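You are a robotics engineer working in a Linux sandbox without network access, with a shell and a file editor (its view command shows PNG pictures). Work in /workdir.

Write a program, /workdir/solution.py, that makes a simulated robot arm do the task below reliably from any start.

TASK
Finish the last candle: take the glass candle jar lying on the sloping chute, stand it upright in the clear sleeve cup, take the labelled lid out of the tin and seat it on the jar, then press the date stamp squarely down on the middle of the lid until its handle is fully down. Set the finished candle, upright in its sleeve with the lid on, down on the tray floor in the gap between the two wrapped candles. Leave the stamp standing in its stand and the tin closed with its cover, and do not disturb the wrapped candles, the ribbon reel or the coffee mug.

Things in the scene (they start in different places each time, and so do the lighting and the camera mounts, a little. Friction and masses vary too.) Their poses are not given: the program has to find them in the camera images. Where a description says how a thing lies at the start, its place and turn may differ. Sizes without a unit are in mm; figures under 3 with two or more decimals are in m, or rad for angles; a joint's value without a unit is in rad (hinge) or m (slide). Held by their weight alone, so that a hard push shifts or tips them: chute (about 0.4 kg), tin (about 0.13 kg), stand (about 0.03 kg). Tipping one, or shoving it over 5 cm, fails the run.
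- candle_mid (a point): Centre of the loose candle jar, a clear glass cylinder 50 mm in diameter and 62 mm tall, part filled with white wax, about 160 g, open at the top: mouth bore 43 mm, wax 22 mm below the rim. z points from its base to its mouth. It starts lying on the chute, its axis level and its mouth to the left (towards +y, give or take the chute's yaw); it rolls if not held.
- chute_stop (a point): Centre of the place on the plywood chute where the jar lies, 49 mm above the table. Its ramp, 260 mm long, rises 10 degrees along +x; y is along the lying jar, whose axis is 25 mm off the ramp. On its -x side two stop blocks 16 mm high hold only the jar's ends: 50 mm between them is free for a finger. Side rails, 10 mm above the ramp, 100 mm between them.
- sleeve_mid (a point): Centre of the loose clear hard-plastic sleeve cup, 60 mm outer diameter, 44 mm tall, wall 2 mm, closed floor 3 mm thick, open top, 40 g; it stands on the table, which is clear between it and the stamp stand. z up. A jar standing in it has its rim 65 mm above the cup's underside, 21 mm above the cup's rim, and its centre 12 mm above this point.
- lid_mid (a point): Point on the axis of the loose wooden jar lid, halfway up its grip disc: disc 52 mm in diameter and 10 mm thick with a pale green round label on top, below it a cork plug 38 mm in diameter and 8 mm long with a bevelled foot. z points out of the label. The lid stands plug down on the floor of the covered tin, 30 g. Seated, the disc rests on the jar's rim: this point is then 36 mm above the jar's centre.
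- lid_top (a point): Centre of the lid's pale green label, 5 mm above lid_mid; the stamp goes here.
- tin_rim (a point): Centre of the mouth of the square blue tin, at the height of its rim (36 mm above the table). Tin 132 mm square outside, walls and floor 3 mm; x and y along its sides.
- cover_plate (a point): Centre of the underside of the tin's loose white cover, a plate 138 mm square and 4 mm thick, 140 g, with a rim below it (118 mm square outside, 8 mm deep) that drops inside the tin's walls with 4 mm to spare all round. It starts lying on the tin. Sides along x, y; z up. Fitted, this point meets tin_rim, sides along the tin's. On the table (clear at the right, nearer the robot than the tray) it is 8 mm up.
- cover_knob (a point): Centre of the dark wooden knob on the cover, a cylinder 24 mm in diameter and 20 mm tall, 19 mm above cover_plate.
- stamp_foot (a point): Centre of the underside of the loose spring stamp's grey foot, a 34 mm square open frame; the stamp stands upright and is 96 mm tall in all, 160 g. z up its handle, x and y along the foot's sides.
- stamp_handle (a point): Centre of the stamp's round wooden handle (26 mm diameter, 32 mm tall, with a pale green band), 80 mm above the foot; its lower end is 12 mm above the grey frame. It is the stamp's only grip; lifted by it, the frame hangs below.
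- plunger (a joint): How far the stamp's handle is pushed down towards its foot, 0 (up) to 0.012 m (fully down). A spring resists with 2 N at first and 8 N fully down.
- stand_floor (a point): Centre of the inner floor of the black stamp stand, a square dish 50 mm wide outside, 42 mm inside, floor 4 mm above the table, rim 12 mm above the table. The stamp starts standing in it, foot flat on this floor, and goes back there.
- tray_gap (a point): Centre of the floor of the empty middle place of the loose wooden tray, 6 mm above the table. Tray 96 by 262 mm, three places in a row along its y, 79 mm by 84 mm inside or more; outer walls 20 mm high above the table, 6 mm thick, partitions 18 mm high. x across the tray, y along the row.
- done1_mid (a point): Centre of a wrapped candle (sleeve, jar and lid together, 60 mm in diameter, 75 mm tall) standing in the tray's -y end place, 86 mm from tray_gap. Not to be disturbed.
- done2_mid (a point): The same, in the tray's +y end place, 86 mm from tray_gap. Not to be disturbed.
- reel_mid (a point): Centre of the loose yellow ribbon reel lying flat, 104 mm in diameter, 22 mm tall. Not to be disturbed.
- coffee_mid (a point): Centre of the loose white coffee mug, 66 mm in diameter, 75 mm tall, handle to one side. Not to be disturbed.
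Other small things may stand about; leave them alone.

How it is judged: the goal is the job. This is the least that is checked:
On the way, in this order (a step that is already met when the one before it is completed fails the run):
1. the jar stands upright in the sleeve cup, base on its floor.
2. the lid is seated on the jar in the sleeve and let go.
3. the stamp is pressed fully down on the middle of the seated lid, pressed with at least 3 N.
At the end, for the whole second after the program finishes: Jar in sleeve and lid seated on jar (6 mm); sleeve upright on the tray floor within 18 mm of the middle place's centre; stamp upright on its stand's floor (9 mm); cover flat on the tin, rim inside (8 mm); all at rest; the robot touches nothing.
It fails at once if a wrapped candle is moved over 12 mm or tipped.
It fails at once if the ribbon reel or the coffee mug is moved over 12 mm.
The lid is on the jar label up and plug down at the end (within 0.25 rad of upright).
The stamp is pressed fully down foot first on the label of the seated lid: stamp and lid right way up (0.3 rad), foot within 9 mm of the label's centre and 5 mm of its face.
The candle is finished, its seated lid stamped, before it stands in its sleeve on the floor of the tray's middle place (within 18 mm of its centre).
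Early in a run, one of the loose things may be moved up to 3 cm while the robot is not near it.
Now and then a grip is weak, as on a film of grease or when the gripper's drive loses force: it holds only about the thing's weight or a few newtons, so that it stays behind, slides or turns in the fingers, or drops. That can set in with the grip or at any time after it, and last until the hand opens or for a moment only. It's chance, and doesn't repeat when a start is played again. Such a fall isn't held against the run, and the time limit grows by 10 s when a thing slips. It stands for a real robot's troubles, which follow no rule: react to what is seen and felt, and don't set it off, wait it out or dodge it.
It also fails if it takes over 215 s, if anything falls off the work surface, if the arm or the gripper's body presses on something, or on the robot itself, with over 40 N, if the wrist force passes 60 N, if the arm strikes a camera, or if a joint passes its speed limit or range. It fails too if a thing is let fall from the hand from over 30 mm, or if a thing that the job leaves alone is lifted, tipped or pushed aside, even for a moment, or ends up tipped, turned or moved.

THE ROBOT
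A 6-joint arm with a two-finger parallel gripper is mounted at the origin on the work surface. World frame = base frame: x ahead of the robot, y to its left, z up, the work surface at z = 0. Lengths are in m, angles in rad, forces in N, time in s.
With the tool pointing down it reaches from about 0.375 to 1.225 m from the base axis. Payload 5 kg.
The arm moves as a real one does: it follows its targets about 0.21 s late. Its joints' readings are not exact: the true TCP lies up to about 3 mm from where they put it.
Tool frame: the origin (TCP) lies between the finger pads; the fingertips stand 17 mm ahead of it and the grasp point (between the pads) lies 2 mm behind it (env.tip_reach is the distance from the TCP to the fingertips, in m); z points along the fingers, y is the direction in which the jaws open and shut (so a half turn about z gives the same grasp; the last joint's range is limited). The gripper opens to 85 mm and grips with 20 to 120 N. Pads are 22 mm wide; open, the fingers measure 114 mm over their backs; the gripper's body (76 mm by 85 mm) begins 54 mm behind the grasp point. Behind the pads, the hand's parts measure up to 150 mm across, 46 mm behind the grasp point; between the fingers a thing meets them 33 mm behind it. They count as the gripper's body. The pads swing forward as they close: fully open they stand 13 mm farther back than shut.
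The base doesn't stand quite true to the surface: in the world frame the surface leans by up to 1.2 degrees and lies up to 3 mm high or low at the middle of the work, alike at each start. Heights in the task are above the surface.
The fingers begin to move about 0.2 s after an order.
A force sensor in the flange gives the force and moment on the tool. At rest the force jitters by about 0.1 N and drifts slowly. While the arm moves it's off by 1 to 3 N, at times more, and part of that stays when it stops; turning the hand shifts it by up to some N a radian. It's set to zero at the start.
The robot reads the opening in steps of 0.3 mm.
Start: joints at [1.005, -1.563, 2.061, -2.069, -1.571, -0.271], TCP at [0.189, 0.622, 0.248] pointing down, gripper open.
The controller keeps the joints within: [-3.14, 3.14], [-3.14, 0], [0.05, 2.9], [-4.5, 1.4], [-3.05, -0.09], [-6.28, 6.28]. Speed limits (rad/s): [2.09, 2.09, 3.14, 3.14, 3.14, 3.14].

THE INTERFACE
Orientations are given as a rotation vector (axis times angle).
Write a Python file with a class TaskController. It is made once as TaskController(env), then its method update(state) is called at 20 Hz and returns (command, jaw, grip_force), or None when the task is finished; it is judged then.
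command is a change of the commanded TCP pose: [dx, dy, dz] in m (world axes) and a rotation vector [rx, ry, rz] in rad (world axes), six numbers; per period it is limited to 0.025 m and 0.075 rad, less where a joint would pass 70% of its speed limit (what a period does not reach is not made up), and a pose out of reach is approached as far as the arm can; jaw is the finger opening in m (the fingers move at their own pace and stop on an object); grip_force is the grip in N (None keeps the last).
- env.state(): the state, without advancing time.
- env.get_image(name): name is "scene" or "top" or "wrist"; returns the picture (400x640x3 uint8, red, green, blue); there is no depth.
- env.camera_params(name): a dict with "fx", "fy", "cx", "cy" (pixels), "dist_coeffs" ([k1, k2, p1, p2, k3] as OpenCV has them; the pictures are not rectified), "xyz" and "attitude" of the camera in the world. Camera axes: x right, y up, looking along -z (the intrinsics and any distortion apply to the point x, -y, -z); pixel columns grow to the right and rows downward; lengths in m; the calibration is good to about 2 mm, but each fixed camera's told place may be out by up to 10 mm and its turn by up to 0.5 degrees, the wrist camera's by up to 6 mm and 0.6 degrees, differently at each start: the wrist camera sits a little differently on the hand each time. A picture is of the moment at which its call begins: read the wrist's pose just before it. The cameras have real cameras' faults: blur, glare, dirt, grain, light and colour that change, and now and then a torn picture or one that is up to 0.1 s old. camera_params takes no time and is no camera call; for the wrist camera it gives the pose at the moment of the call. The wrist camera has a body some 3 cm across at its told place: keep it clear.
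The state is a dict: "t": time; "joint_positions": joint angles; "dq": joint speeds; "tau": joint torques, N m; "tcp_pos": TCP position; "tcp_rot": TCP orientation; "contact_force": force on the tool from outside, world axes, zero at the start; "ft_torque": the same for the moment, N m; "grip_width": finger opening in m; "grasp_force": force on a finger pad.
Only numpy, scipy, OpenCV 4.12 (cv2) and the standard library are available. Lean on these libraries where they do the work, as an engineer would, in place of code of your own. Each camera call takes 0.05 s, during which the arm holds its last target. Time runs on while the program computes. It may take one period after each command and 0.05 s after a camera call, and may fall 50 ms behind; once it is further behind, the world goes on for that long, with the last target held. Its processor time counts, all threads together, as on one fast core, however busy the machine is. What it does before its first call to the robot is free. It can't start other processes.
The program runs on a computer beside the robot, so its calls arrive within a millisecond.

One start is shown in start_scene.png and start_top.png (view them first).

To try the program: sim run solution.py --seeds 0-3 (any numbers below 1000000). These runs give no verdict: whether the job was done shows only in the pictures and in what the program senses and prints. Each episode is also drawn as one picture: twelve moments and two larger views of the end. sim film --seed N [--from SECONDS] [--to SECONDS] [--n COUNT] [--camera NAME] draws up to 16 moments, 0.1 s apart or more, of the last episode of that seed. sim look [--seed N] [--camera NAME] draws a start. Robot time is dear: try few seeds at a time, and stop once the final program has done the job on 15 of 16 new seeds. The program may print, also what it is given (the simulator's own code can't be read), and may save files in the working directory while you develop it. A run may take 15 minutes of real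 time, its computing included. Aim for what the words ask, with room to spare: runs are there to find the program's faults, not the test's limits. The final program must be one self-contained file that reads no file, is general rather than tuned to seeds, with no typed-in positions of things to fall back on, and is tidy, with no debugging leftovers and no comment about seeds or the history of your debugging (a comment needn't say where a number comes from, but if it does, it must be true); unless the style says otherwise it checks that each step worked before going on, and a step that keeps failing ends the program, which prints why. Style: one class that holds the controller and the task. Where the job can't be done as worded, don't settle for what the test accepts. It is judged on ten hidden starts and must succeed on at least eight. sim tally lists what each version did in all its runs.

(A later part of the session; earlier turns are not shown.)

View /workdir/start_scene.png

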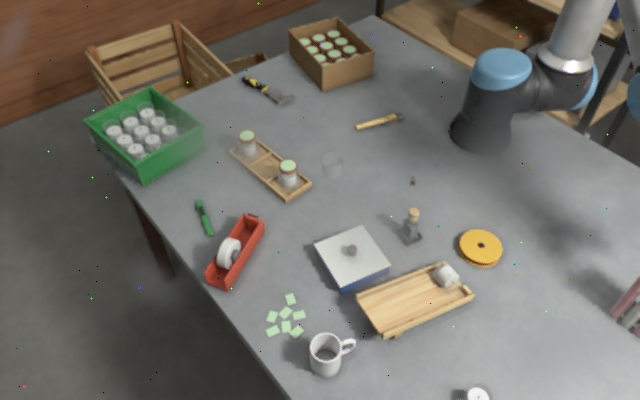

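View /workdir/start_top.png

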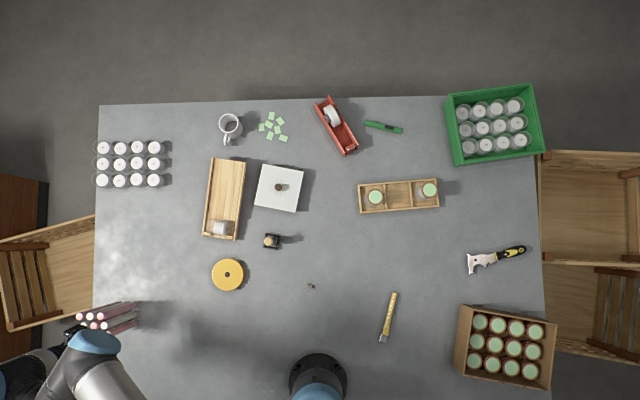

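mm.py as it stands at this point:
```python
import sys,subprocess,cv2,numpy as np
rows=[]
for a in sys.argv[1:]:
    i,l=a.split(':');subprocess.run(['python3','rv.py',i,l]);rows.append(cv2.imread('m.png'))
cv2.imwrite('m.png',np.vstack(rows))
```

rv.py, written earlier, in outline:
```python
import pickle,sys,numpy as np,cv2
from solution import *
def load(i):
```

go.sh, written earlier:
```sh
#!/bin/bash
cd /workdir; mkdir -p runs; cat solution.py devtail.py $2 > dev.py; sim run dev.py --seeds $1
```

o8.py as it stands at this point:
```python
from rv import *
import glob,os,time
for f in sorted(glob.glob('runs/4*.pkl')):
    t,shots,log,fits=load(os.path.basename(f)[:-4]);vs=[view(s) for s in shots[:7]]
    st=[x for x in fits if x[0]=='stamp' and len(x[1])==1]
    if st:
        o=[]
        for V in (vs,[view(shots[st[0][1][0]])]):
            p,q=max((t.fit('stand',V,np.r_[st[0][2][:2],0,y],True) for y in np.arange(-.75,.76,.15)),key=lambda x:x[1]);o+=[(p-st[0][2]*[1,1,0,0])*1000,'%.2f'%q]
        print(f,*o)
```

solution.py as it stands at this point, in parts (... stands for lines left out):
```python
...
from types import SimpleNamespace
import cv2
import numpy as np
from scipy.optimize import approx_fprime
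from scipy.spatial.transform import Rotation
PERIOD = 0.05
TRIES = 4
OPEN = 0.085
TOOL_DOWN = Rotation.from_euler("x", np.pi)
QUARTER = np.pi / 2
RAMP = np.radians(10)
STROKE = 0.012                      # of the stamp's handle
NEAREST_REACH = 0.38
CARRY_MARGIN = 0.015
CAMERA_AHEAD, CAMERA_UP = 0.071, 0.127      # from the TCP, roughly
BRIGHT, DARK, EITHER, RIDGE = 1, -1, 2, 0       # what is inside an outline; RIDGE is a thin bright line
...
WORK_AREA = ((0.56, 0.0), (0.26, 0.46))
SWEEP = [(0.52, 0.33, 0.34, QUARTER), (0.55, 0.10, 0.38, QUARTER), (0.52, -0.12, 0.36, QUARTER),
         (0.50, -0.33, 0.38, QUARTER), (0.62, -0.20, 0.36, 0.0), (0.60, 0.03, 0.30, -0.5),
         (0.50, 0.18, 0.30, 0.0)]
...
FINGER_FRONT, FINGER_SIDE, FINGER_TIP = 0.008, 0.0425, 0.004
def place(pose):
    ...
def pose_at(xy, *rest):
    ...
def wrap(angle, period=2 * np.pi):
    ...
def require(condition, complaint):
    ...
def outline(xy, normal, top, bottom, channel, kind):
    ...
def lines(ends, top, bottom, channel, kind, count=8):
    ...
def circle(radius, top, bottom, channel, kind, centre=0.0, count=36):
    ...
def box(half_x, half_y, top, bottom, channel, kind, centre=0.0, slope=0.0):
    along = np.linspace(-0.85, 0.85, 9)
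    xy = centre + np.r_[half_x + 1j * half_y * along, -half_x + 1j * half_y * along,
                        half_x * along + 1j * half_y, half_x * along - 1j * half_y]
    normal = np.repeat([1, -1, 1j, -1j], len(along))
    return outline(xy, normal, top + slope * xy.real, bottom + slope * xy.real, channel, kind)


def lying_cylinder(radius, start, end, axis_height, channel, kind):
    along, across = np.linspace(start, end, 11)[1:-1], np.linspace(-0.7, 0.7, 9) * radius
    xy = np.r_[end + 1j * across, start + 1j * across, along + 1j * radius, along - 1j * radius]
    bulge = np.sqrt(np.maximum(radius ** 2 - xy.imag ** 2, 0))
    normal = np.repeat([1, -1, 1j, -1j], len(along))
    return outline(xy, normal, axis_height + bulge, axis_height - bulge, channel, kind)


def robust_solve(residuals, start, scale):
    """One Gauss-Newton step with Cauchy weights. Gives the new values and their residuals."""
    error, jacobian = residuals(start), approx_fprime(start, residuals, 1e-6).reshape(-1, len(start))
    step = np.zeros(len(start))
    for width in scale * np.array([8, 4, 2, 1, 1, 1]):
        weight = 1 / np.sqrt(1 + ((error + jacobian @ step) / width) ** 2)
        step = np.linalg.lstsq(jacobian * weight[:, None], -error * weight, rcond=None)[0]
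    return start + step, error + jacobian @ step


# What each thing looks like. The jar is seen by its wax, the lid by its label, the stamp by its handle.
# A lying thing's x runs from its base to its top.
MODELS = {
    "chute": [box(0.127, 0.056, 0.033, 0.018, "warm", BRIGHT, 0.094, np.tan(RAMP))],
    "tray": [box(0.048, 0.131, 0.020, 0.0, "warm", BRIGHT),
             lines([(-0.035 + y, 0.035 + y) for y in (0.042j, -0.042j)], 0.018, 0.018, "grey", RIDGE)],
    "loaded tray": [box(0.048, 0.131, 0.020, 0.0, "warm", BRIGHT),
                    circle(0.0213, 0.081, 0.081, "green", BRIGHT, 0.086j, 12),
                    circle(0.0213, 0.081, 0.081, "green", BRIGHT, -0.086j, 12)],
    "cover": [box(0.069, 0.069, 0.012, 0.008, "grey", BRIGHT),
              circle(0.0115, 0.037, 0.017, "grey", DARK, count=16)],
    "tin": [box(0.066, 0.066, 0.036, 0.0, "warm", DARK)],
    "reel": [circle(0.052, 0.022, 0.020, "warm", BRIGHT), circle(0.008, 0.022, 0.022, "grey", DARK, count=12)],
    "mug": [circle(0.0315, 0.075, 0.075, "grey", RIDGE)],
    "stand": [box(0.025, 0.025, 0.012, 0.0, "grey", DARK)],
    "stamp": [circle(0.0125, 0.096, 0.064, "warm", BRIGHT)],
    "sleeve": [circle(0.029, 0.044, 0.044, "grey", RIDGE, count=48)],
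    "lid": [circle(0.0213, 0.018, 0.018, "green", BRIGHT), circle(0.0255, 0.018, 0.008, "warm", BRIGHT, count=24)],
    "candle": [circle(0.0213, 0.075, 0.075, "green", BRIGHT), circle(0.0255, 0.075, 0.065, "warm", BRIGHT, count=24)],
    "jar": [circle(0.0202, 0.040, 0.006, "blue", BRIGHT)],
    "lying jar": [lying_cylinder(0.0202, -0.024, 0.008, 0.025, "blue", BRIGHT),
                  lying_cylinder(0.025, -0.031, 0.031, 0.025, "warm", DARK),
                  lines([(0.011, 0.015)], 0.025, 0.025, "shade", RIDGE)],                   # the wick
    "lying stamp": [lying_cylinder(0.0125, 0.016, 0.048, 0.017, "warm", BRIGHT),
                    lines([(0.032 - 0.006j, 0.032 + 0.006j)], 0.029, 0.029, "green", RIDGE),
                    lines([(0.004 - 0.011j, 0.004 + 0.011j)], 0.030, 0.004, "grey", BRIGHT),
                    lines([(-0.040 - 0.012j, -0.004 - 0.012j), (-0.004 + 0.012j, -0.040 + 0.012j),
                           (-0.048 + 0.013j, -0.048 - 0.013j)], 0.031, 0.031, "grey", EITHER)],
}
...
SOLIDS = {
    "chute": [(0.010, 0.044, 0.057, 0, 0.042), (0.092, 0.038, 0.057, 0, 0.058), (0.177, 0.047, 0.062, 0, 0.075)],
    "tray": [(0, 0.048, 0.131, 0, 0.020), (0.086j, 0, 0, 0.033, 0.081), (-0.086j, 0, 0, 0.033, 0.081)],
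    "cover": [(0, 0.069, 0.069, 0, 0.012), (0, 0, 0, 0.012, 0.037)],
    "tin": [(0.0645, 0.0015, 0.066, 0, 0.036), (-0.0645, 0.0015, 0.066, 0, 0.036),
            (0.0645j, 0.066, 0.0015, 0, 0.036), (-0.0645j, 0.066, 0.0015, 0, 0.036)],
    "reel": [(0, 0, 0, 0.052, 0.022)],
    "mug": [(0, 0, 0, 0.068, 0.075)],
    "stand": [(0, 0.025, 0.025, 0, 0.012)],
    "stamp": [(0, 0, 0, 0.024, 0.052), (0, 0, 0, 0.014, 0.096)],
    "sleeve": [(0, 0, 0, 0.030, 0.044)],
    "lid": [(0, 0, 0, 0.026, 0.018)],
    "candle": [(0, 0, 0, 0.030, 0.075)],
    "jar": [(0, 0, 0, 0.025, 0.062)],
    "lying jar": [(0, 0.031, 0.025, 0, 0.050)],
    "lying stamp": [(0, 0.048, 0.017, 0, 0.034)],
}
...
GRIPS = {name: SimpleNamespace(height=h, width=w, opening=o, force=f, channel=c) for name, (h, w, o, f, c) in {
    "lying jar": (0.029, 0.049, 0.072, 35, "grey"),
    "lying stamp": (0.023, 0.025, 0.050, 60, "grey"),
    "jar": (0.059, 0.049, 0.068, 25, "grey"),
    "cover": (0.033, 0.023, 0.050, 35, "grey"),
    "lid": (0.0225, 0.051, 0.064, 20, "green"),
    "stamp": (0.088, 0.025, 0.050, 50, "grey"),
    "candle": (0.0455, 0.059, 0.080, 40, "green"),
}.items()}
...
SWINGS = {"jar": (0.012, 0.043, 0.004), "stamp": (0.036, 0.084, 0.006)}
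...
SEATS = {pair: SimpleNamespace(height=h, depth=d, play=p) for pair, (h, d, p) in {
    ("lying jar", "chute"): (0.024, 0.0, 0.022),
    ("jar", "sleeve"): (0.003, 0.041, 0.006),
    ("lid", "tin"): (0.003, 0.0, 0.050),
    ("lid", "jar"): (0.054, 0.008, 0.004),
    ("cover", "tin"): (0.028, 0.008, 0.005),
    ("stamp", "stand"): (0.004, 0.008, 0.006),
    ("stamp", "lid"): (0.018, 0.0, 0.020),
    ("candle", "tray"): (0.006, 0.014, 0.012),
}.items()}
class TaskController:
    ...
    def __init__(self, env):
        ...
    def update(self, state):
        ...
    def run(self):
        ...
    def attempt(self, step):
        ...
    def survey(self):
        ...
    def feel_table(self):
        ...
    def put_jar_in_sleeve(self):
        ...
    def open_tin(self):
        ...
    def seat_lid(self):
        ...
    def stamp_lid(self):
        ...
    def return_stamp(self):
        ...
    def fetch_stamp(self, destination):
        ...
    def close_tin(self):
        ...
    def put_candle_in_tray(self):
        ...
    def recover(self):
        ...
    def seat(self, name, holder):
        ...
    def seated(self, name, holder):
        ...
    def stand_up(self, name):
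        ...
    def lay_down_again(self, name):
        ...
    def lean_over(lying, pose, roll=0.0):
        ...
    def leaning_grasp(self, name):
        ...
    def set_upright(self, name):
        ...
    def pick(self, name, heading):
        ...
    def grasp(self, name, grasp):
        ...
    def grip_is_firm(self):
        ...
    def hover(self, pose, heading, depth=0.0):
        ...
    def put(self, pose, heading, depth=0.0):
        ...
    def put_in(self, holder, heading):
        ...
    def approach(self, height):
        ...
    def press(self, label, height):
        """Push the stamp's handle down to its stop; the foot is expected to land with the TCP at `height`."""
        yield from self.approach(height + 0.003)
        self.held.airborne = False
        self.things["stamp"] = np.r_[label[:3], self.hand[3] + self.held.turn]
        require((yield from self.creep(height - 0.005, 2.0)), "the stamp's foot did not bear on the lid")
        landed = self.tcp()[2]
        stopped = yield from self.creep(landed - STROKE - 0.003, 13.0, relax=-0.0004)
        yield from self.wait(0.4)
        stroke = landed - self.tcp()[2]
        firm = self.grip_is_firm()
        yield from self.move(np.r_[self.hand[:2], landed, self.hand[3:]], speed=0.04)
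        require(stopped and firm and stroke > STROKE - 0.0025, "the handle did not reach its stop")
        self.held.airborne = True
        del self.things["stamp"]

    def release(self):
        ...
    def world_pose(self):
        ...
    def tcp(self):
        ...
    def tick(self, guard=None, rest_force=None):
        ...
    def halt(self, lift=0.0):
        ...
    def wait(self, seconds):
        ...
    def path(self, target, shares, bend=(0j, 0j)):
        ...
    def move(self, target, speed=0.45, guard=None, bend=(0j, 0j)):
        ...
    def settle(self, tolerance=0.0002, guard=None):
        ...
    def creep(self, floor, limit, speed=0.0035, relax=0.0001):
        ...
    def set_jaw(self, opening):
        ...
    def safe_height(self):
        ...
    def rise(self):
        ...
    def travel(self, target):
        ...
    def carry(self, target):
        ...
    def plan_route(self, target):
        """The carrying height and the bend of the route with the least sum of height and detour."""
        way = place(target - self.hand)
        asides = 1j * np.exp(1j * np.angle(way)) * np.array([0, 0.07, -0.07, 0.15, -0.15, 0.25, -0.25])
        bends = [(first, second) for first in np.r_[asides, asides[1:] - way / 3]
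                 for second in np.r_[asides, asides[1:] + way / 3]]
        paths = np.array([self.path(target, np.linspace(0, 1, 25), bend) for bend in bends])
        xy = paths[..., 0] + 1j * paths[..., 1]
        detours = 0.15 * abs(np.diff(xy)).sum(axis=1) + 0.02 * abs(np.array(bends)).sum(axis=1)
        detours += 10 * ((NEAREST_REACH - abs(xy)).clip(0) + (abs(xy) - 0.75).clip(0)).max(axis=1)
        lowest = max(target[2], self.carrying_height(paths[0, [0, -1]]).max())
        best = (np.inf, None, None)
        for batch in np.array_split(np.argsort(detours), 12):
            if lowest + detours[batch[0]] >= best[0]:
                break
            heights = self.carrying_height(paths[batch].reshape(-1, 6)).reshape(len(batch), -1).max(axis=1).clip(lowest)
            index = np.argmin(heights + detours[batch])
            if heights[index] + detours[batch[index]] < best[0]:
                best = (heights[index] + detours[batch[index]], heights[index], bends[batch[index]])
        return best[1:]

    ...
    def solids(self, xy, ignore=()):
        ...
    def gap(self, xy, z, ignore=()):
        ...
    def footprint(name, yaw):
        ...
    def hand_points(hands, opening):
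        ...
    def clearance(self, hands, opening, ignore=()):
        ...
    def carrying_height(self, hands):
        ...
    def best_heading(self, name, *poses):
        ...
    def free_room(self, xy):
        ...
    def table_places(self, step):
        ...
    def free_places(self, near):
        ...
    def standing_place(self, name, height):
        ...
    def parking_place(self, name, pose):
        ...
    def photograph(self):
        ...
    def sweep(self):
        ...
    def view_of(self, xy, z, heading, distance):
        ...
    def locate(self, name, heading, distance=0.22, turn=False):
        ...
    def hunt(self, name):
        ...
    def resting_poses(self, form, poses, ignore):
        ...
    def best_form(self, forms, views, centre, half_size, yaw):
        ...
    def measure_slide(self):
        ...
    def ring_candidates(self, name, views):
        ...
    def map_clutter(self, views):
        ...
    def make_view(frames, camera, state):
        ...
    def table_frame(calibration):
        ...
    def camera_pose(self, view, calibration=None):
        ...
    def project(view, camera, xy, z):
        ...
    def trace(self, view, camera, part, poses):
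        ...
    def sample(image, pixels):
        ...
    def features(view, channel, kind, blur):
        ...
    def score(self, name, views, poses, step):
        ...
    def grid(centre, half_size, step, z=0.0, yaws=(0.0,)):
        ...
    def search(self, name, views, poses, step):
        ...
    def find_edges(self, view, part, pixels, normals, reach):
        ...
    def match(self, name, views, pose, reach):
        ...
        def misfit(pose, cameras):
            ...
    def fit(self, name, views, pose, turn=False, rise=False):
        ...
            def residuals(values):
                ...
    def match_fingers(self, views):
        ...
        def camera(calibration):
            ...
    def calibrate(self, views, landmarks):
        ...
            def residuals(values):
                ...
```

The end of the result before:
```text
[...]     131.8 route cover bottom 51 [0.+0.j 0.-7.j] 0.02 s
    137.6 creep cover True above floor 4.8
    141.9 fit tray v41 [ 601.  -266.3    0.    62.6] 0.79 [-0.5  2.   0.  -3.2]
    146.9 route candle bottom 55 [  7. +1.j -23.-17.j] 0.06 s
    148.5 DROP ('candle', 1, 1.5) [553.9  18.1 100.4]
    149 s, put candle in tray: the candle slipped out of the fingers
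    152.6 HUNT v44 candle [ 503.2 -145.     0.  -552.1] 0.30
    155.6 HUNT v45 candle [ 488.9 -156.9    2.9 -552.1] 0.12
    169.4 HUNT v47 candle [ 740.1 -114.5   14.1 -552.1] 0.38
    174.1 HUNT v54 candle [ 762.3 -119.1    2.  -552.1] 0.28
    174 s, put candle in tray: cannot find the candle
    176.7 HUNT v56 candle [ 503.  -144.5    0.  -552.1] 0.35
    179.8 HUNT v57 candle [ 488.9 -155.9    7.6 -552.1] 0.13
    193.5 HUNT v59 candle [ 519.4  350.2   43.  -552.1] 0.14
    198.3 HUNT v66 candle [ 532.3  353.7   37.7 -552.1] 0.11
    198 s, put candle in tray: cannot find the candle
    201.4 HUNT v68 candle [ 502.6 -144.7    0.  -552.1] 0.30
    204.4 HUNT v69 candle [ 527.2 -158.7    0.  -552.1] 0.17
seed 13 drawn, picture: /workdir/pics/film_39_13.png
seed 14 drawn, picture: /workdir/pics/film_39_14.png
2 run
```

```bash
cd /workdir; python3 mm.py 454284:[10,11,22] 450743:[11,13,44]; cat > o9.py <<'E'
from rv import *
import solution as S
cases=[('454284',[10],(.421,.3355,0,1.56)),('454284',[11,12],(.421,.3355,0,1.56)),('454284',[22],(.421,.3355,0,1.56)),('450743',[11,12],(.4253,.3015,0,1.6)),('450743',[13],(.4253,.3015,0,1.6))]
for i in ('418095','432992','457150','452043'):
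    t,shots,log,fits=load(i);c=[f for f in fits if f[0]=='chute' and len(f[1])==1][0];cases.append((i,c[1],c[2]+[0,0,.024,1.571]))
wick=MODELS['lying jar'][2];L=lying_cylinder
W=lambda ch,k:L(0.0202,-0.024,0.008,0.025,ch,k);G=lambda ch,k:L(0.025,-0.031,0.031,0.025,ch,k)
for nm,m in dict(now=[W('blue',1),G('warm',-1),wick],either=[W('blue',1),G('grey',2),wick],green=[W('blue',1),G('green',1),wick],w2=[W('blue',1),G('warm',-1),lines([(0.011,0.015)],.025,.025,'shade',0,16)],nog=[W('blue',1),lines([(0.011,0.015)],.025,.025,'shade',0,16)]).items():
    MODELS['lying jar']=m;o=[]
    for i,idx,p in cases:
        t,shots,log,fits=load(i);vs=[view(shots[k]) for k in idx];p=np.array(p)
        p,q=t.search('lying jar',vs,t.grid(p,.006,.002,p[2],p[3]+np.array([-.05,0,.05])),.002);s=t.score('lying jar',vs,p[None],.002)[0]
        f,qf=t.fit('lying jar',vs,p+pose_at(-.016*np.exp(1j*p[3]),0,np.pi),True);sf=t.score('lying jar',vs,f[None],.002)[0]
        j,qj=t.search('jar',vs,t.grid(p,.016,.002,p[2]),.002);sj=t.score('jar',vs,j[None],.002)[0]
        o.append('%.2f/%.2f f%.2f u%.2f'%(q,q+s,qf+sf,qj+sj))
    print(nm,' | '.join(o))
E
python3 o9.py
```

View /workdir/m.png

```text
now 0.66/1.29 f1.00 u1.27 | 0.47/0.99 f0.74 u0.85 | 0.51/0.96 f0.74 u0.85 | 0.59/1.25 f0.94 u1.06 | 0.70/1.39 f0.97 u0.87 | 0.74/1.29 f0.77 u1.17 | 0.76/1.45 f0.92 u1.14 | 0.94/1.78 f1.20 u1.12 | 0.89/1.74 f1.22 u1.10
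either 0.81/1.51 f1.31 u1.27 | 0.68/1.30 f1.03 u0.80 | 0.64/1.18 f0.86 u0.93 | 0.61/1.26 f0.98 u1.06 | 0.57/1.20 f0.95 u0.90 | 0.66/1.33 f1.07 u1.15 | 0.78/1.43 f1.08 u1.14 | 0.86/1.67 f1.35 u1.12 | 0.88/1.66 f1.28 u1.12
green 0.66/1.29 f0.99 u1.27 | 0.49/1.02 f0.78 u0.82 | 0.53/0.99 f0.77 u0.85 | 0.56/1.18 f0.90 u1.06 | 0.54/1.17 f0.89 u0.87 | 0.62/1.08 f0.69 u1.17 | 0.57/1.15 f0.80 u1.14 | 0.88/1.63 f1.16 u1.12 | 0.82/1.59 f1.18 u1.12
w2 0.69/1.31 f0.91 u1.27 | 0.53/1.06 f0.73 u0.85 | 0.56/1.02 f0.72 u0.85 | 0.64/1.29 f0.85 u1.06 | 0.73/1.42 f0.88 u0.87 | 0.76/1.33 f0.70 u1.14 | 0.78/1.49 f0.84 u1.14 | 0.94/1.79 f1.09 u1.12 | 0.90/1.74 f1.10 u1.10
nog 0.96/1.76 f1.35 u1.27 | 0.83/1.58 f1.16 u0.80 | 0.79/1.40 f1.00 u0.83 | 0.81/1.62 f1.11 u1.06 | 0.81/1.59 f1.06 u0.87 | 0.67/1.14 f0.59 u1.14 | 0.79/1.55 f0.98 u1.16 | 0.96/1.85 f1.29 u1.17 | 0.98/1.85 f1.32 u1.12
```

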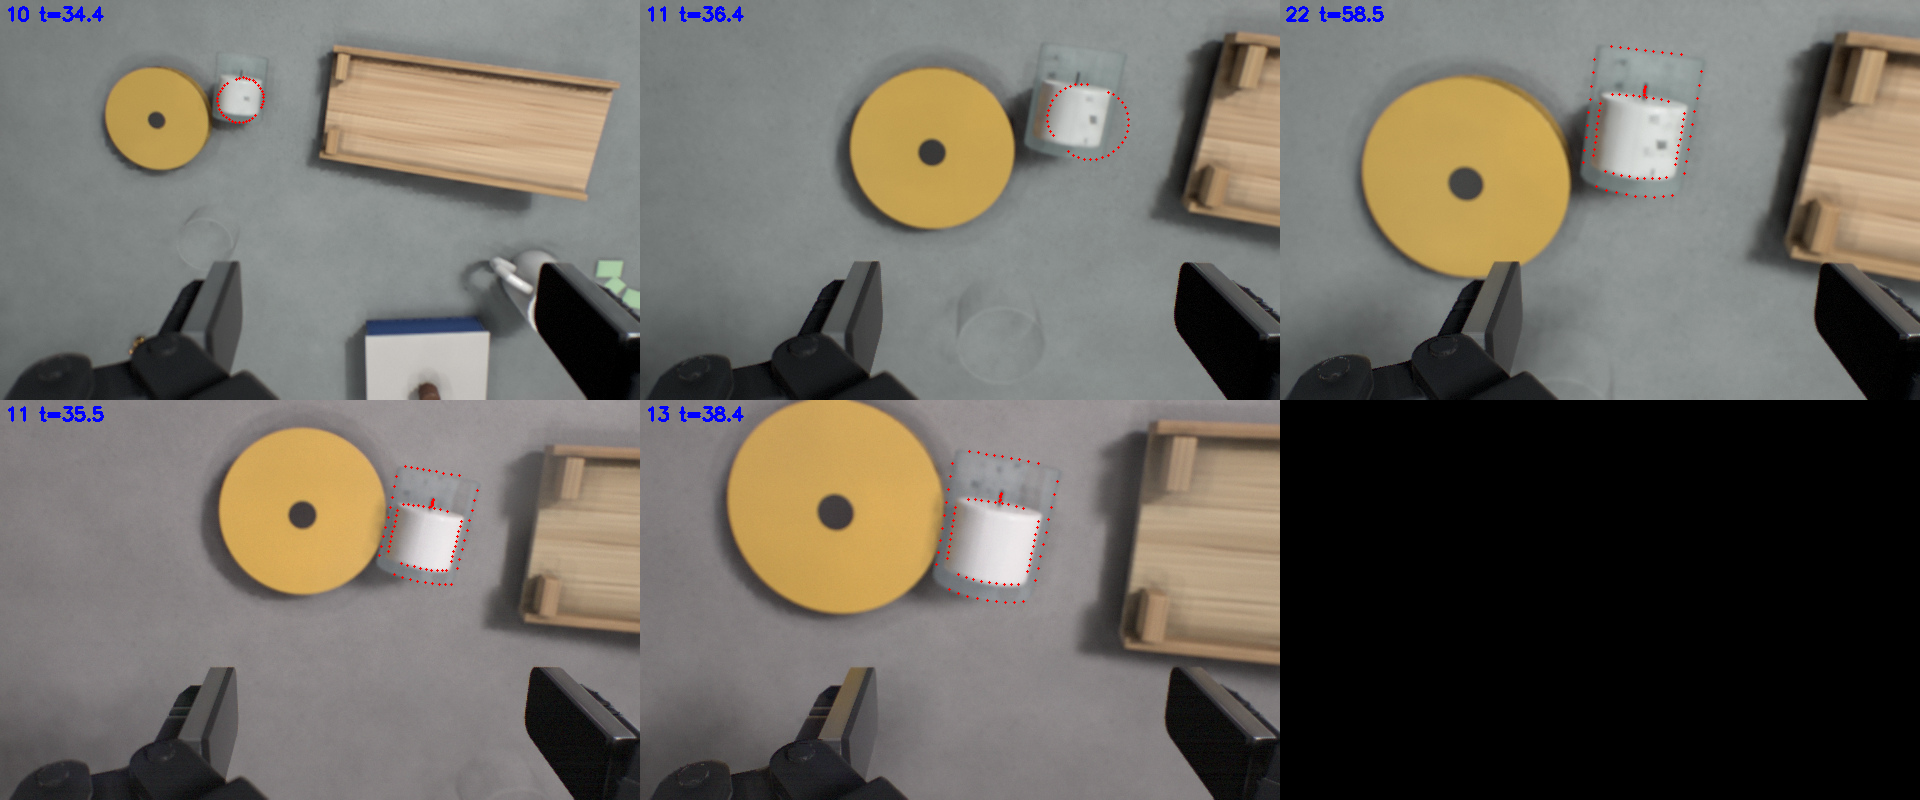

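```bash
cd /workdir; python3 - <<'E'
s=open('solution.py').read()
def between(a,b): return s[s.index(a):s.index(b)]
def rep(a,b):
    global s
    assert s.count(a)>=1,a
    s=s.replace(a,b)
rep('''def lying_cylinder(radius, start, end, axis_height, channel, kind):
    along, across = np.linspace(start, end, 11)[1:-1], np.linspace(-0.7, 0.7, 9) * radius''','''def lying_cylinder(radius, start, end, axis_height, channel, kind, count=9):
    along, across = np.linspace(start, end, count + 2)[1:-1], np.linspace(-0.7, 0.7, count) * radius''')
rep('0.025, "warm", DARK),\n','0.025, "warm", DARK, count=3),\n')
rep('"shade", RIDGE)],                   # the wick','"shade", RIDGE, count=14)],         # the wick')
rep("0.15 * abs(np.diff(xy))","0.1 * abs(np.diff(xy))")
rep('''        require((yield from self.creep(height - 0.005, 2.0))''','''        unloaded = self.state["contact_force"][2]
        require((yield from self.creep(height - 0.005, 2.0))''')
rep('''        yield from self.move(np.r_[self.hand[:2], landed, self.hand[3:]], speed=0.04)
''','''        while self.hand[2] < landed and self.state["contact_force"][2] > unloaded + 2.0:
            self.hand = self.hand + [0, 0, 0.015 * PERIOD, 0, 0, 0]
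            yield from self.tick()
''')
open('solution.py','w').write(s)
E
cat > o10.py <<'E'
from rv import *
import glob,os
ims=[]
for f in sorted(glob.glob('runs/4*.pkl')):
    t,shots,log,fits=load(os.path.basename(f)[:-4])
    c=[x for x in fits if x[0]=='chute' and len(x[1])==1]
    if c:
        v=view(shots[c[0][1][0]]);c,_=t.search('chute',[v],t.grid(c[0][2],.008,.004,0,c[0][2][3]+np.array([-.02,0,.02])),.004)
        ax=1j*np.exp(1j*c[3]);sh=np.arange(-.021,.022,.001);P=np.array([c+pose_at(s*ax,.024,QUARTER) for s in sh]);sc=t.score('lying jar',[v],P,.002)
        p,qq=t.fit('lying jar',[v],P[sc.argmax()],True);print(f,'%.0f'%(sh[sc.argmax()]*1000),'%.2f %.2f'%(sc.max(),sc[abs(sh-sh[sc.argmax()])>.005].max()),np.round(place(p-c)/ax*1000,1))
    ims.append(np.clip(t.clutter.distance.T[::-1,::-1]*5000,0,255).astype('u1'))
cv2.imwrite('m.png',np.vstack([np.hstack(ims[i:i+4]) for i in range(0,12,4)]))
E
python3 o10.py
```

View /workdir/m.png

```text
runs/414057.pkl 2 0.80 0.47 (2.4-0.6j)
runs/418095.pkl -3 0.57 0.46 (-1.1-0.9j)
runs/419951.pkl -1 0.70 0.45 (-0.1-1.3j)
runs/424810.pkl 3 0.72 0.44 (3-0.7j)
runs/430235.pkl -1 0.61 0.38 (-0.5-1.3j)
runs/432918.pkl 1 0.80 0.50 (1.6-0.7j)
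runs/432992.pkl 2 0.64 0.43 (2.7-0.8j)
runs/437726.pkl -2 0.60 0.40 (-1.2-1.1j)
runs/440752.pkl 2 0.78 0.49 (2.6+0.8j)
runs/445479.pkl 0 0.76 0.43 -1.2j
runs/450743.pkl 0 0.74 0.53 (0.3-0.6j)
runs/452043.pkl -1 0.86 0.56 (-0.2-0.4j)
runs/454284.pkl 3 0.75 0.50 (3.1-0.7j)
runs/455568.pkl 1 0.78 0.54 (1.1-0.5j)
runs/457150.pkl -2 0.80 0.51 (-1.5-0.6j)
```

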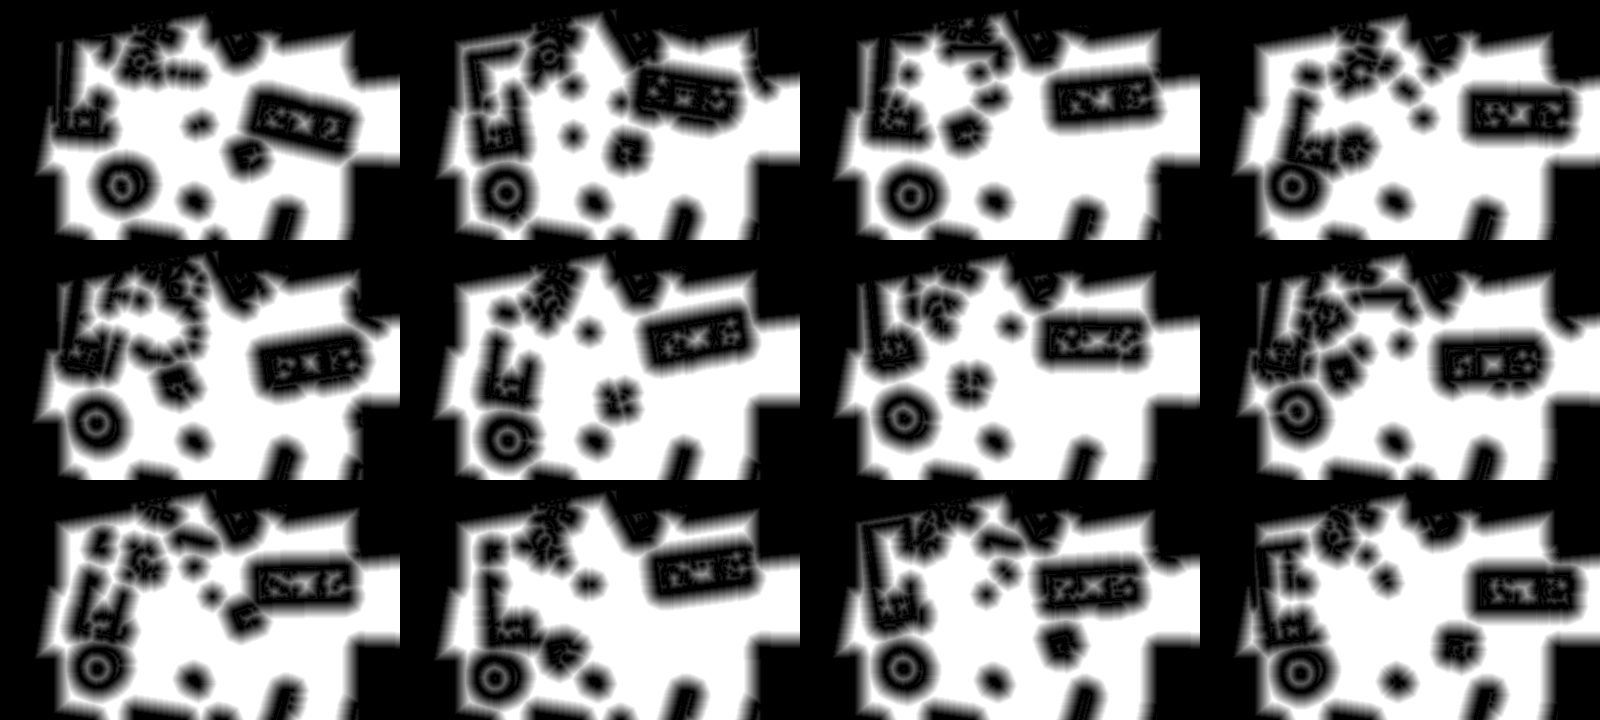

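```bash
cd /workdir && wc solution.py && sed -n 1,420p solution.py
```

```bash
cd /workdir && sed -n 421,800p solution.py
```

```bash
cd /workdir && sed -n 801,1300p solution.py; cat go.sh; cat devtail.py
```

```text
 1133  7122 62068 solution.py
"""Finish the last candle: jar into sleeve, lid on jar, stamp on lid, candle into tray.

Everything is found with the wrist camera, by fitting outline models to image edges.
An opening sweep finds the things and calibrates the camera mount and the table plane;
each thing is then measured again from close by just before it is handled.

Units are m, rad, N and s, in a frame that lies on the measured table plane. Places in
that plane are complex numbers x + iy. A thing's pose is (x, y, z, yaw), z being the
height of its underside. A hand pose is (x, y, z, heading, roll, lean).
"""
from types import SimpleNamespace

import cv2
import numpy as np
from scipy.optimize import approx_fprime
from scipy.spatial.transform import Rotation

PERIOD = 0.05
TRIES = 4
OPEN = 0.085
TOOL_DOWN = Rotation.from_euler("x", np.pi)
QUARTER = np.pi / 2
RAMP = np.radians(10)
STROKE = 0.012                      # of the stamp's handle
NEAREST_REACH = 0.38
CARRY_MARGIN = 0.015
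CAMERA_AHEAD, CAMERA_UP = 0.071, 0.127      # from the TCP, roughly
BRIGHT, DARK, EITHER, RIDGE = 1, -1, 2, 0       # what is inside an outline; RIDGE is a thin bright line

# The part of the table that is searched (centre, half sizes) and the hand poses that cover it.
WORK_AREA = ((0.56, 0.0), (0.26, 0.46))
SWEEP = [(0.52, 0.33, 0.34, QUARTER), (0.55, 0.10, 0.38, QUARTER), (0.52, -0.12, 0.36, QUARTER),
         (0.50, -0.33, 0.38, QUARTER), (0.62, -0.20, 0.36, 0.0), (0.60, 0.03, 0.30, -0.5),
         (0.50, 0.18, 0.30, 0.0)]

# The open fingertips as the camera sees them, in the tool frame.
FINGER_FRONT, FINGER_SIDE, FINGER_TIP = 0.008, 0.0425, 0.004


def place(pose):
    return complex(pose[0], pose[1])


def pose_at(xy, *rest):
    return np.array([xy.real, xy.imag, *rest], float)


def wrap(angle, period=2 * np.pi):
    return (angle + period / 2) % period - period / 2


def require(condition, complaint):
    if not condition:
        raise RuntimeError(complaint)


def outline(xy, normal, top, bottom, channel, kind):
    """Silhouette samples: an edge shows at `bottom` where it faces the camera, else at `top`."""
    ones = np.ones(len(xy))
    return SimpleNamespace(xy=xy, normal=normal * ones, top=top * ones, bottom=bottom * ones,
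                           channel=channel, kind=kind)


def lines(ends, top, bottom, channel, kind, count=8):
    """Straight edges, each running from one end to the other with the inside on its left."""
    xy = np.concatenate([np.linspace(start, end, count) for start, end in ends]) + 0j
    normal = np.repeat([-1j * (end - start) / abs(end - start) for start, end in ends], count)
    return outline(xy, normal, top, bottom, channel, kind)


def circle(radius, top, bottom, channel, kind, centre=0.0, count=36):
    normal = np.exp(2j * np.pi * np.arange(count) / count)
    return outline(centre + radius * normal, normal, top, bottom, channel, kind)


def box(half_x, half_y, top, bottom, channel, kind, centre=0.0, slope=0.0):
    along = np.linspace(-0.85, 0.85, 9)
    xy = centre + np.r_[half_x + 1j * half_y * along, -half_x + 1j * half_y * along,
                        half_x * along + 1j * half_y, half_x * along - 1j * half_y]
    normal = np.repeat([1, -1, 1j, -1j], len(along))
    return outline(xy, normal, top + slope * xy.real, bottom + slope * xy.real, channel, kind)


def lying_cylinder(radius, start, end, axis_height, channel, kind, count=9):
    along, across = np.linspace(start, end, count + 2)[1:-1], np.linspace(-0.7, 0.7, count) * radius
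    xy = np.r_[end + 1j * across, start + 1j * across, along + 1j * radius, along - 1j * radius]
    bulge = np.sqrt(np.maximum(radius ** 2 - xy.imag ** 2, 0))
    normal = np.repeat([1, -1, 1j, -1j], len(along))
    return outline(xy, normal, axis_height + bulge, axis_height - bulge, channel, kind)


def robust_solve(residuals, start, scale):
    """One Gauss-Newton step with Cauchy weights. Gives the new values and their residuals."""
    error, jacobian = residuals(start), approx_fprime(start, residuals, 1e-6).reshape(-1, len(start))
    step = np.zeros(len(start))
    for width in scale * np.array([8, 4, 2, 1, 1, 1]):
        weight = 1 / np.sqrt(1 + ((error + jacobian @ step) / width) ** 2)
        step = np.linalg.lstsq(jacobian * weight[:, None], -error * weight, rcond=None)[0]
    return start + step, error + jacobian @ step


# What each thing looks like. The jar is seen by its wax, the lid by its label, the stamp by its handle.
# A lying thing's x runs from its base to its top.
MODELS = {
    "chute": [box(0.127, 0.056, 0.033, 0.018, "warm", BRIGHT, 0.094, np.tan(RAMP))],
    "tray": [box(0.048, 0.131, 0.020, 0.0, "warm", BRIGHT),
             lines([(-0.035 + y, 0.035 + y) for y in (0.042j, -0.042j)], 0.018, 0.018, "grey", RIDGE)],
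    "loaded tray": [box(0.048, 0.131, 0.020, 0.0, "warm", BRIGHT),
                    circle(0.0213, 0.081, 0.081, "green", BRIGHT, 0.086j, 12),
                    circle(0.0213, 0.081, 0.081, "green", BRIGHT, -0.086j, 12)],
    "cover": [box(0.069, 0.069, 0.012, 0.008, "grey", BRIGHT),
              circle(0.0115, 0.037, 0.017, "grey", DARK, count=16)],
    "tin": [box(0.066, 0.066, 0.036, 0.0, "warm", DARK)],
    "reel": [circle(0.052, 0.022, 0.020, "warm", BRIGHT), circle(0.008, 0.022, 0.022, "grey", DARK, count=12)],
    "mug": [circle(0.0315, 0.075, 0.075, "grey", RIDGE)],
    "stand": [box(0.025, 0.025, 0.012, 0.0, "grey", DARK)],
    "stamp": [circle(0.0125, 0.096, 0.064, "warm", BRIGHT)],
    "sleeve": [circle(0.029, 0.044, 0.044, "grey", RIDGE, count=48)],
    "lid": [circle(0.0213, 0.018, 0.018, "green", BRIGHT), circle(0.0255, 0.018, 0.008, "warm", BRIGHT, count=24)],
    "candle": [circle(0.0213, 0.075, 0.075, "green", BRIGHT), circle(0.0255, 0.075, 0.065, "warm", BRIGHT, count=24)],
    "jar": [circle(0.0202, 0.040, 0.006, "blue", BRIGHT)],
    "lying jar": [lying_cylinder(0.0202, -0.024, 0.008, 0.025, "blue", BRIGHT),
                  lying_cylinder(0.025, -0.031, 0.031, 0.025, "warm", DARK, count=3),
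                  lines([(0.011, 0.015)], 0.025, 0.025, "shade", RIDGE, count=14)],         # the wick
    "lying stamp": [lying_cylinder(0.0125, 0.016, 0.048, 0.017, "warm", BRIGHT),
                    lines([(0.032 - 0.006j, 0.032 + 0.006j)], 0.029, 0.029, "green", RIDGE),
                    lines([(0.004 - 0.011j, 0.004 + 0.011j)], 0.030, 0.004, "grey", BRIGHT),
                    lines([(-0.040 - 0.012j, -0.004 - 0.012j), (-0.004 + 0.012j, -0.040 + 0.012j),
                           (-0.048 + 0.013j, -0.048 - 0.013j)], 0.031, 0.031, "grey", EITHER)],
}

# The room each thing takes, as rounded boxes: (centre, half x, half y, rounding, height).
SOLIDS = {
    "chute": [(0.010, 0.044, 0.057, 0, 0.042), (0.092, 0.038, 0.057, 0, 0.058), (0.177, 0.047, 0.062, 0, 0.075)],
    "tray": [(0, 0.048, 0.131, 0, 0.020), (0.086j, 0, 0, 0.033, 0.081), (-0.086j, 0, 0, 0.033, 0.081)],
    "cover": [(0, 0.069, 0.069, 0, 0.012), (0, 0, 0, 0.012, 0.037)],
    "tin": [(0.0645, 0.0015, 0.066, 0, 0.036), (-0.0645, 0.0015, 0.066, 0, 0.036),
            (0.0645j, 0.066, 0.0015, 0, 0.036), (-0.0645j, 0.066, 0.0015, 0, 0.036)],
    "reel": [(0, 0, 0, 0.052, 0.022)],
    "mug": [(0, 0, 0, 0.068, 0.075)],
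    "stand": [(0, 0.025, 0.025, 0, 0.012)],
    "stamp": [(0, 0, 0, 0.024, 0.052), (0, 0, 0, 0.014, 0.096)],
    "sleeve": [(0, 0, 0, 0.030, 0.044)],
    "lid": [(0, 0, 0, 0.026, 0.018)],
    "candle": [(0, 0, 0, 0.030, 0.075)],
    "jar": [(0, 0, 0, 0.025, 0.062)],
    "lying jar": [(0, 0.031, 0.025, 0, 0.050)],
    "lying stamp": [(0, 0.048, 0.017, 0, 0.034)],
}

# How each thing is gripped: height of the TCP above its underside, its width, the jaw opening,
# the force, and the picture channel in which to watch it for sliding.
GRIPS = {name: SimpleNamespace(height=h, width=w, opening=o, force=f, channel=c) for name, (h, w, o, f, c) in {
    "lying jar": (0.029, 0.049, 0.072, 35, "grey"),
    "lying stamp": (0.023, 0.025, 0.050, 60, "grey"),
    "jar": (0.059, 0.049, 0.068, 25, "grey"),
    "cover": (0.033, 0.023, 0.050, 35, "grey"),
    "lid": (0.0225, 0.051, 0.064, 20, "green"),
    "stamp": (0.088, 0.025, 0.050, 50, "grey"),
    "candle": (0.0455, 0.059, 0.080, 40, "green"),
}.items()}

# Gripping a lying thing to stand it up: how far the grip is beyond its middle, from its base, and above its axis.
SWINGS = {"jar": (0.012, 0.043, 0.004), "stamp": (0.036, 0.084, 0.006)}

# Where one thing rests in or on another: its height above the other's underside, the depth
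# of the opening it goes into, and how far off centre it can be there.
SEATS = {pair: SimpleNamespace(height=h, depth=d, play=p) for pair, (h, d, p) in {
    ("lying jar", "chute"): (0.024, 0.0, 0.022),
    ("jar", "sleeve"): (0.003, 0.041, 0.006),
    ("lid", "tin"): (0.003, 0.0, 0.050),
    ("lid", "jar"): (0.054, 0.008, 0.004),
    ("cover", "tin"): (0.028, 0.008, 0.005),
    ("stamp", "stand"): (0.004, 0.008, 0.006),
    ("stamp", "lid"): (0.018, 0.0, 0.020),
    ("candle", "tray"): (0.006, 0.014, 0.012),
}.items()}


class TaskController:
    """The task is a generator: each `yield` lets one control period pass."""

    def __init__(self, env):
        self.env = env
        self.state = env.state()
        self.sent = (self.state["tcp_pos"], Rotation.from_rotvec(self.state["tcp_rot"]))
        self.hand = np.r_[self.sent[0], (self.sent[1] * TOOL_DOWN).as_euler("ZXY")]
        self.jaw, self.grip_force = OPEN, 40
        self.calibration = np.zeros(9)      # camera turn (3) and shift (3), table tilt (2) and height
        self.things = {}                    # name -> pose
        self.doubtful = set()               # things that may not be where they are believed to be
        self.clutter = self.view = None
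        self.held = None
        self.opening = OPEN                 # how far to open the jaws to let go
        self.tries = 0
        self.script = self.run()

    def update(self, state):
        self.state = state
        try:
            next(self.script)
        except StopIteration:
            return None
        except RuntimeError as why:
            print(f"Stopped: {why}")
            return None
        position, rotation = self.world_pose()
        command = np.r_[position - self.sent[0], (rotation * self.sent[1].inv()).as_rotvec()]
        self.sent = (position, rotation)
        return command, self.jaw, self.grip_force

    # ------------------------------------------------------------------ the task

    def run(self):
        yield from self.move(self.hand + [0, 0, 0.08, 0, 0, 0])
        for step in (self.survey, self.feel_table, self.put_jar_in_sleeve, self.open_tin, self.seat_lid, self.stamp_lid,
                     self.return_stamp, self.close_tin, self.put_candle_in_tray):
            yield from self.attempt(step)
        print(f"Finished after {self.state['t']:.0f} s.")

    def attempt(self, step):
        """Run a step; after a setback, free the hand, look again and take the step up from there."""
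        title = step.__name__.replace("_", " ")
        for self.tries in range(TRIES):
            try:
                if self.tries:
                    yield from self.recover()
                return (yield from step())
            except RuntimeError as why:
                print(f"{self.state['t']:.0f} s, {title}: {why}")
        raise RuntimeError(f"'{title}' failed {TRIES} times")

    def survey(self):
        views = yield from self.sweep()
        self.things = things = {}
        slight, square = np.arange(-0.5, 0.51, 0.1), np.arange(-0.75, 0.76, 0.15)
        for name, step, z, yaws in (("chute", 0.016, 0, slight), ("loaded tray", 0.016, 0, slight),
                                    ("cover", 0.016, 0.028, square), ("reel", 0.010, 0, [0]),
                                    ("stamp", 0.008, 0.004, [0])):
            things[name] = self.search(name, views, self.grid(*WORK_AREA, step, z, yaws), step)[0]
        things["tray"] = things.pop("loaded tray")
        row = 0.086j * np.exp(1j * things["tray"][3])
        self.calibrate(views, [(name, things[name]) for name in ("cover", "reel", "stamp")]
                       + [("lid", pose_at(place(things["tray"]) + end, 0.063, 0)) for end in (row, -row)])
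        for name, pose in things.items():
            yaws = pose[3] + np.array([-0.05, 0, 0.05] if name in ("chute", "tray", "cover") else [0])
            things[name], agreement = self.search(name, views, self.grid(pose, 0.02, 0.005, pose[2], yaws), 0.005)
            require(agreement > 0.25, f"cannot find the {name}")
        things["tin"] = things["cover"] * [1, 1, 0, 1]
        things["stand"] = self.search("stand", views, self.grid(things["stamp"], 0.003, 0.003, 0, square), 0.003)[0]
        things["stamp"][3] = things["stand"][3]
        things["lying jar"] = things["chute"] + [0, 0, 0.024, QUARTER]
        self.clutter = self.map_clutter(views)
        mug, agreement = self.fit("mug", views, self.ring_candidates("mug", views)[0])
        if agreement > 0.55:
            things["mug"] = mug
        for pose in self.ring_candidates("sleeve", views):
            view = yield from self.view_of(place(pose), 0.044, self.hand[3], 0.24)
            things["sleeve"], agreement = self.search("sleeve", [view], self.grid(pose, 0.04, 0.002), 0.002)
            if agreement > 0.55:
                return
        raise RuntimeError("cannot find the sleeve")

    def feel_table(self):
        """Touch the table near the sleeve and correct the plane, which the sweep fixes best at the tin."""
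        spot, pivot = self.free_places(place(self.things["sleeve"]))[0], self.things["tin"][0]
        heading = self.best_heading("cover", pose_at(spot, self.env.tip_reach - GRIPS["cover"].height, 0))
        self.jaw = 0.0
        yield from self.travel(pose_at(spot, self.safe_height(), heading, 0, 0))
        yield from self.settle(0.002)
        yield from self.move(pose_at(spot, self.env.tip_reach + 0.005, heading, 0, 0), speed=0.15, guard=10)
        yield from self.settle(0.0005)
        require((yield from self.creep(self.env.tip_reach - 0.006, 3.0)), "the table is not where it was seen")
        error, lever = self.tcp()[2] - self.env.tip_reach, spot.real - pivot
        slope = error * lever / (lever ** 2 + 0.075 ** 2)
        self.calibration[7:] += [-slope, error - slope * spot.real]
        self.halt()
        yield from self.rise()

    def put_jar_in_sleeve(self):
        if "lying jar" in self.things:
            yield from self.stand_up("jar")
        if self.seated("jar", "sleeve"):
            return
        heading = self.best_heading("jar", self.things["jar"], self.things["sleeve"])
        yield from self.locate("sleeve", heading)
        yield from self.locate("jar", heading)
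        if not self.seated("jar", "sleeve"):
            yield from self.pick("jar", heading)
            yield from self.put_in("sleeve", heading)

    def open_tin(self):
        heading = self.hand[3]
        cover = yield from self.locate("cover", heading, 0.32, turn=True)
        if not self.tries:
            self.things["tin"] = cover * [1, 1, 0, 1]
        if cover[2] > 0 or abs(place(cover) - place(self.things["tin"])) < 0.15:
            heading = self.best_heading("cover", cover)
            parked = self.parking_place("cover", cover)
            yield from self.pick("cover", heading)
            yield from self.put(parked, heading)
            self.doubtful.discard("cover")
        tin = yield from self.locate("tin", heading, 0.30, turn=True)
        self.things["lid"] = tin + [0, 0, SEATS["lid", "tin"].height, 0]

    def seat_lid(self):
        if self.seated("lid", "jar"):
            return
        if not self.seated("jar", "sleeve"):
            yield from self.put_jar_in_sleeve()
        if self.tries and abs(place(self.things["lid"]) - place(self.things["jar"])) > 0.03:
            yield from self.locate("jar", self.hand[3])
        seat = self.seat("lid", "jar")
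        lid = yield from self.locate("lid", self.best_heading("lid", self.things["lid"], seat))
        heading = self.best_heading("lid", lid, seat)
        yield from self.pick("lid", heading)
        yield from self.put_in("jar", heading)

    def stamp_lid(self):
        if self.tries and not self.seated("stamp", "lid"):
            yield from self.locate("lid", self.hand[3])
            yield from self.seat_lid()
        label = self.seat("stamp", "lid")
        heading = yield from self.fetch_stamp(label)
        target, slide = yield from self.hover(label, heading)
        require(slide is None, "the stamp has shifted in the fingers")
        yield from self.press(label, target[2])

    def return_stamp(self):
        if not self.held:
            if self.seated("stamp", "stand"):
                return
            if abs(place(self.things["stamp" if "stamp" in self.things else "lying stamp"])
                   - place(self.things["stand"])) > 0.05:
                yield from self.locate("stand", self.hand[3], turn=True)
            yield from self.fetch_stamp(self.seat("stamp", "stand"))
        heading = self.hand[3]
        yield from self.put_in("stand", heading + wrap(self.things["stand"][3] - self.held.turn - heading, QUARTER))

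    def fetch_stamp(self, destination):
        if "lying stamp" in self.things:
            yield from self.stand_up("stamp")
        heading = self.best_heading("stamp", self.things["stamp"], destination)
        in_stand = self.seated("stamp", "stand")
        stamp = yield from self.locate("stamp", heading)
        if in_stand:
            self.things["stand"][:2] = stamp[:2]
        yield from self.pick("stamp", heading)
        return heading

    def close_tin(self):
        if self.seated("cover", "tin") and abs(wrap(self.things["cover"][3] - self.things["tin"][3], QUARTER)) < 0.08:
            return
        if abs(place(self.things["cover"]) - place(self.things["tin"])) > 0.13:
            yield from self.locate("tin", self.hand[3], 0.30, turn=True)
        heading = self.best_heading("cover", self.things["cover"], self.seat("cover", "tin"))
        cover = yield from self.locate("cover", heading, 0.32, turn=True)
        yield from self.pick("cover", heading)
        yield from self.put_in("tin", heading + wrap(self.things["tin"][3] - cover[3], QUARTER))

    def put_candle_in_tray(self):
        if "candle" in self.things and self.seated("candle", "tray"):
            return
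        tray = yield from self.locate("tray", self.hand[3], 0.36, turn=True)
        if "candle" not in self.things:
            yield from self.seat_lid()
            yield from self.locate("lid", self.best_heading("candle", self.things["sleeve"]))
            require(self.seated("lid", "jar"), "the lid is no longer on the jar")
            self.things["candle"] = self.things.pop("lid") * [1, 1, 0, 1]
            del self.things["jar"], self.things["sleeve"]
        yield from self.pick("candle", self.best_heading("candle", self.things["candle"]))
        yield from self.put_in("tray", tray[3] + QUARTER)

    def recover(self):
        if self.held and self.held.airborne:
            name = self.held.name
            if self.hand[5]:
                yield from self.set_upright(name.split()[1])
            else:
                spot = self.parking_place(name, np.r_[self.hand[:3], self.hand[3] + self.held.turn])
                yield from self.put(spot, self.hand[3])
        yield from self.release()
        for name in sorted(self.doubtful):
            yield from self.hunt(name)

    def seat(self, name, holder):
        return self.things[holder] + [0, 0, SEATS[name, holder].height, 0]

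    def seated(self, name, holder):
        if name not in self.things or holder not in self.things:
            return False
        offset = self.things[name] - self.seat(name, holder)
        return abs(place(offset)) < SEATS[name, holder].play and abs(offset[2]) < 0.004

    # ------------------------------------------------------------------ handling

    def stand_up(self, name):
        """Grip a lying thing with the hand leaning 45 degrees and swing the hand through 90."""
        grasp = yield from self.leaning_grasp(name)
        if grasp is None:
            yield from self.lay_down_again(name)
            grasp = yield from self.leaning_grasp(name)
            require(grasp is not None, f"there is no room to stand the {name} up")
        yield from self.grasp("lying " + name, grasp)
        yield from self.set_upright(name)

    def lay_down_again(self, name):
        """Grip a lying thing from above and lay it where the leaning hand has room, its top to the left."""
        lying = "lying " + name
        pose, grip = self.things[lying], GRIPS[lying]
        if name == "jar":
            spot = self.seat(lying, "chute") + pose_at(0.002 * np.exp(1j * self.things["chute"][3]), 0, QUARTER)
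        else:
            spot = self.parking_place(lying, np.r_[pose[:3], QUARTER])
        turn = wrap(spot[3] - pose[3])
        heading = QUARTER / 2 - turn / 2 + wrap(pose[3] - QUARTER / 2 + turn / 2, np.pi)
        xy = place(pose) + MODELS[lying][0].xy.mean() * np.exp(1j * pose[3])
        hands = np.array([pose_at(xy, pose[2] + grip.height + up, heading, 0, 0) for up in np.linspace(0, 0.009, 7)])
        hands = hands[self.clearance(hands, grip.opening, ignore=(lying,)) > 0.001]
        require(len(hands), f"there is no room to grip the {lying}")
```

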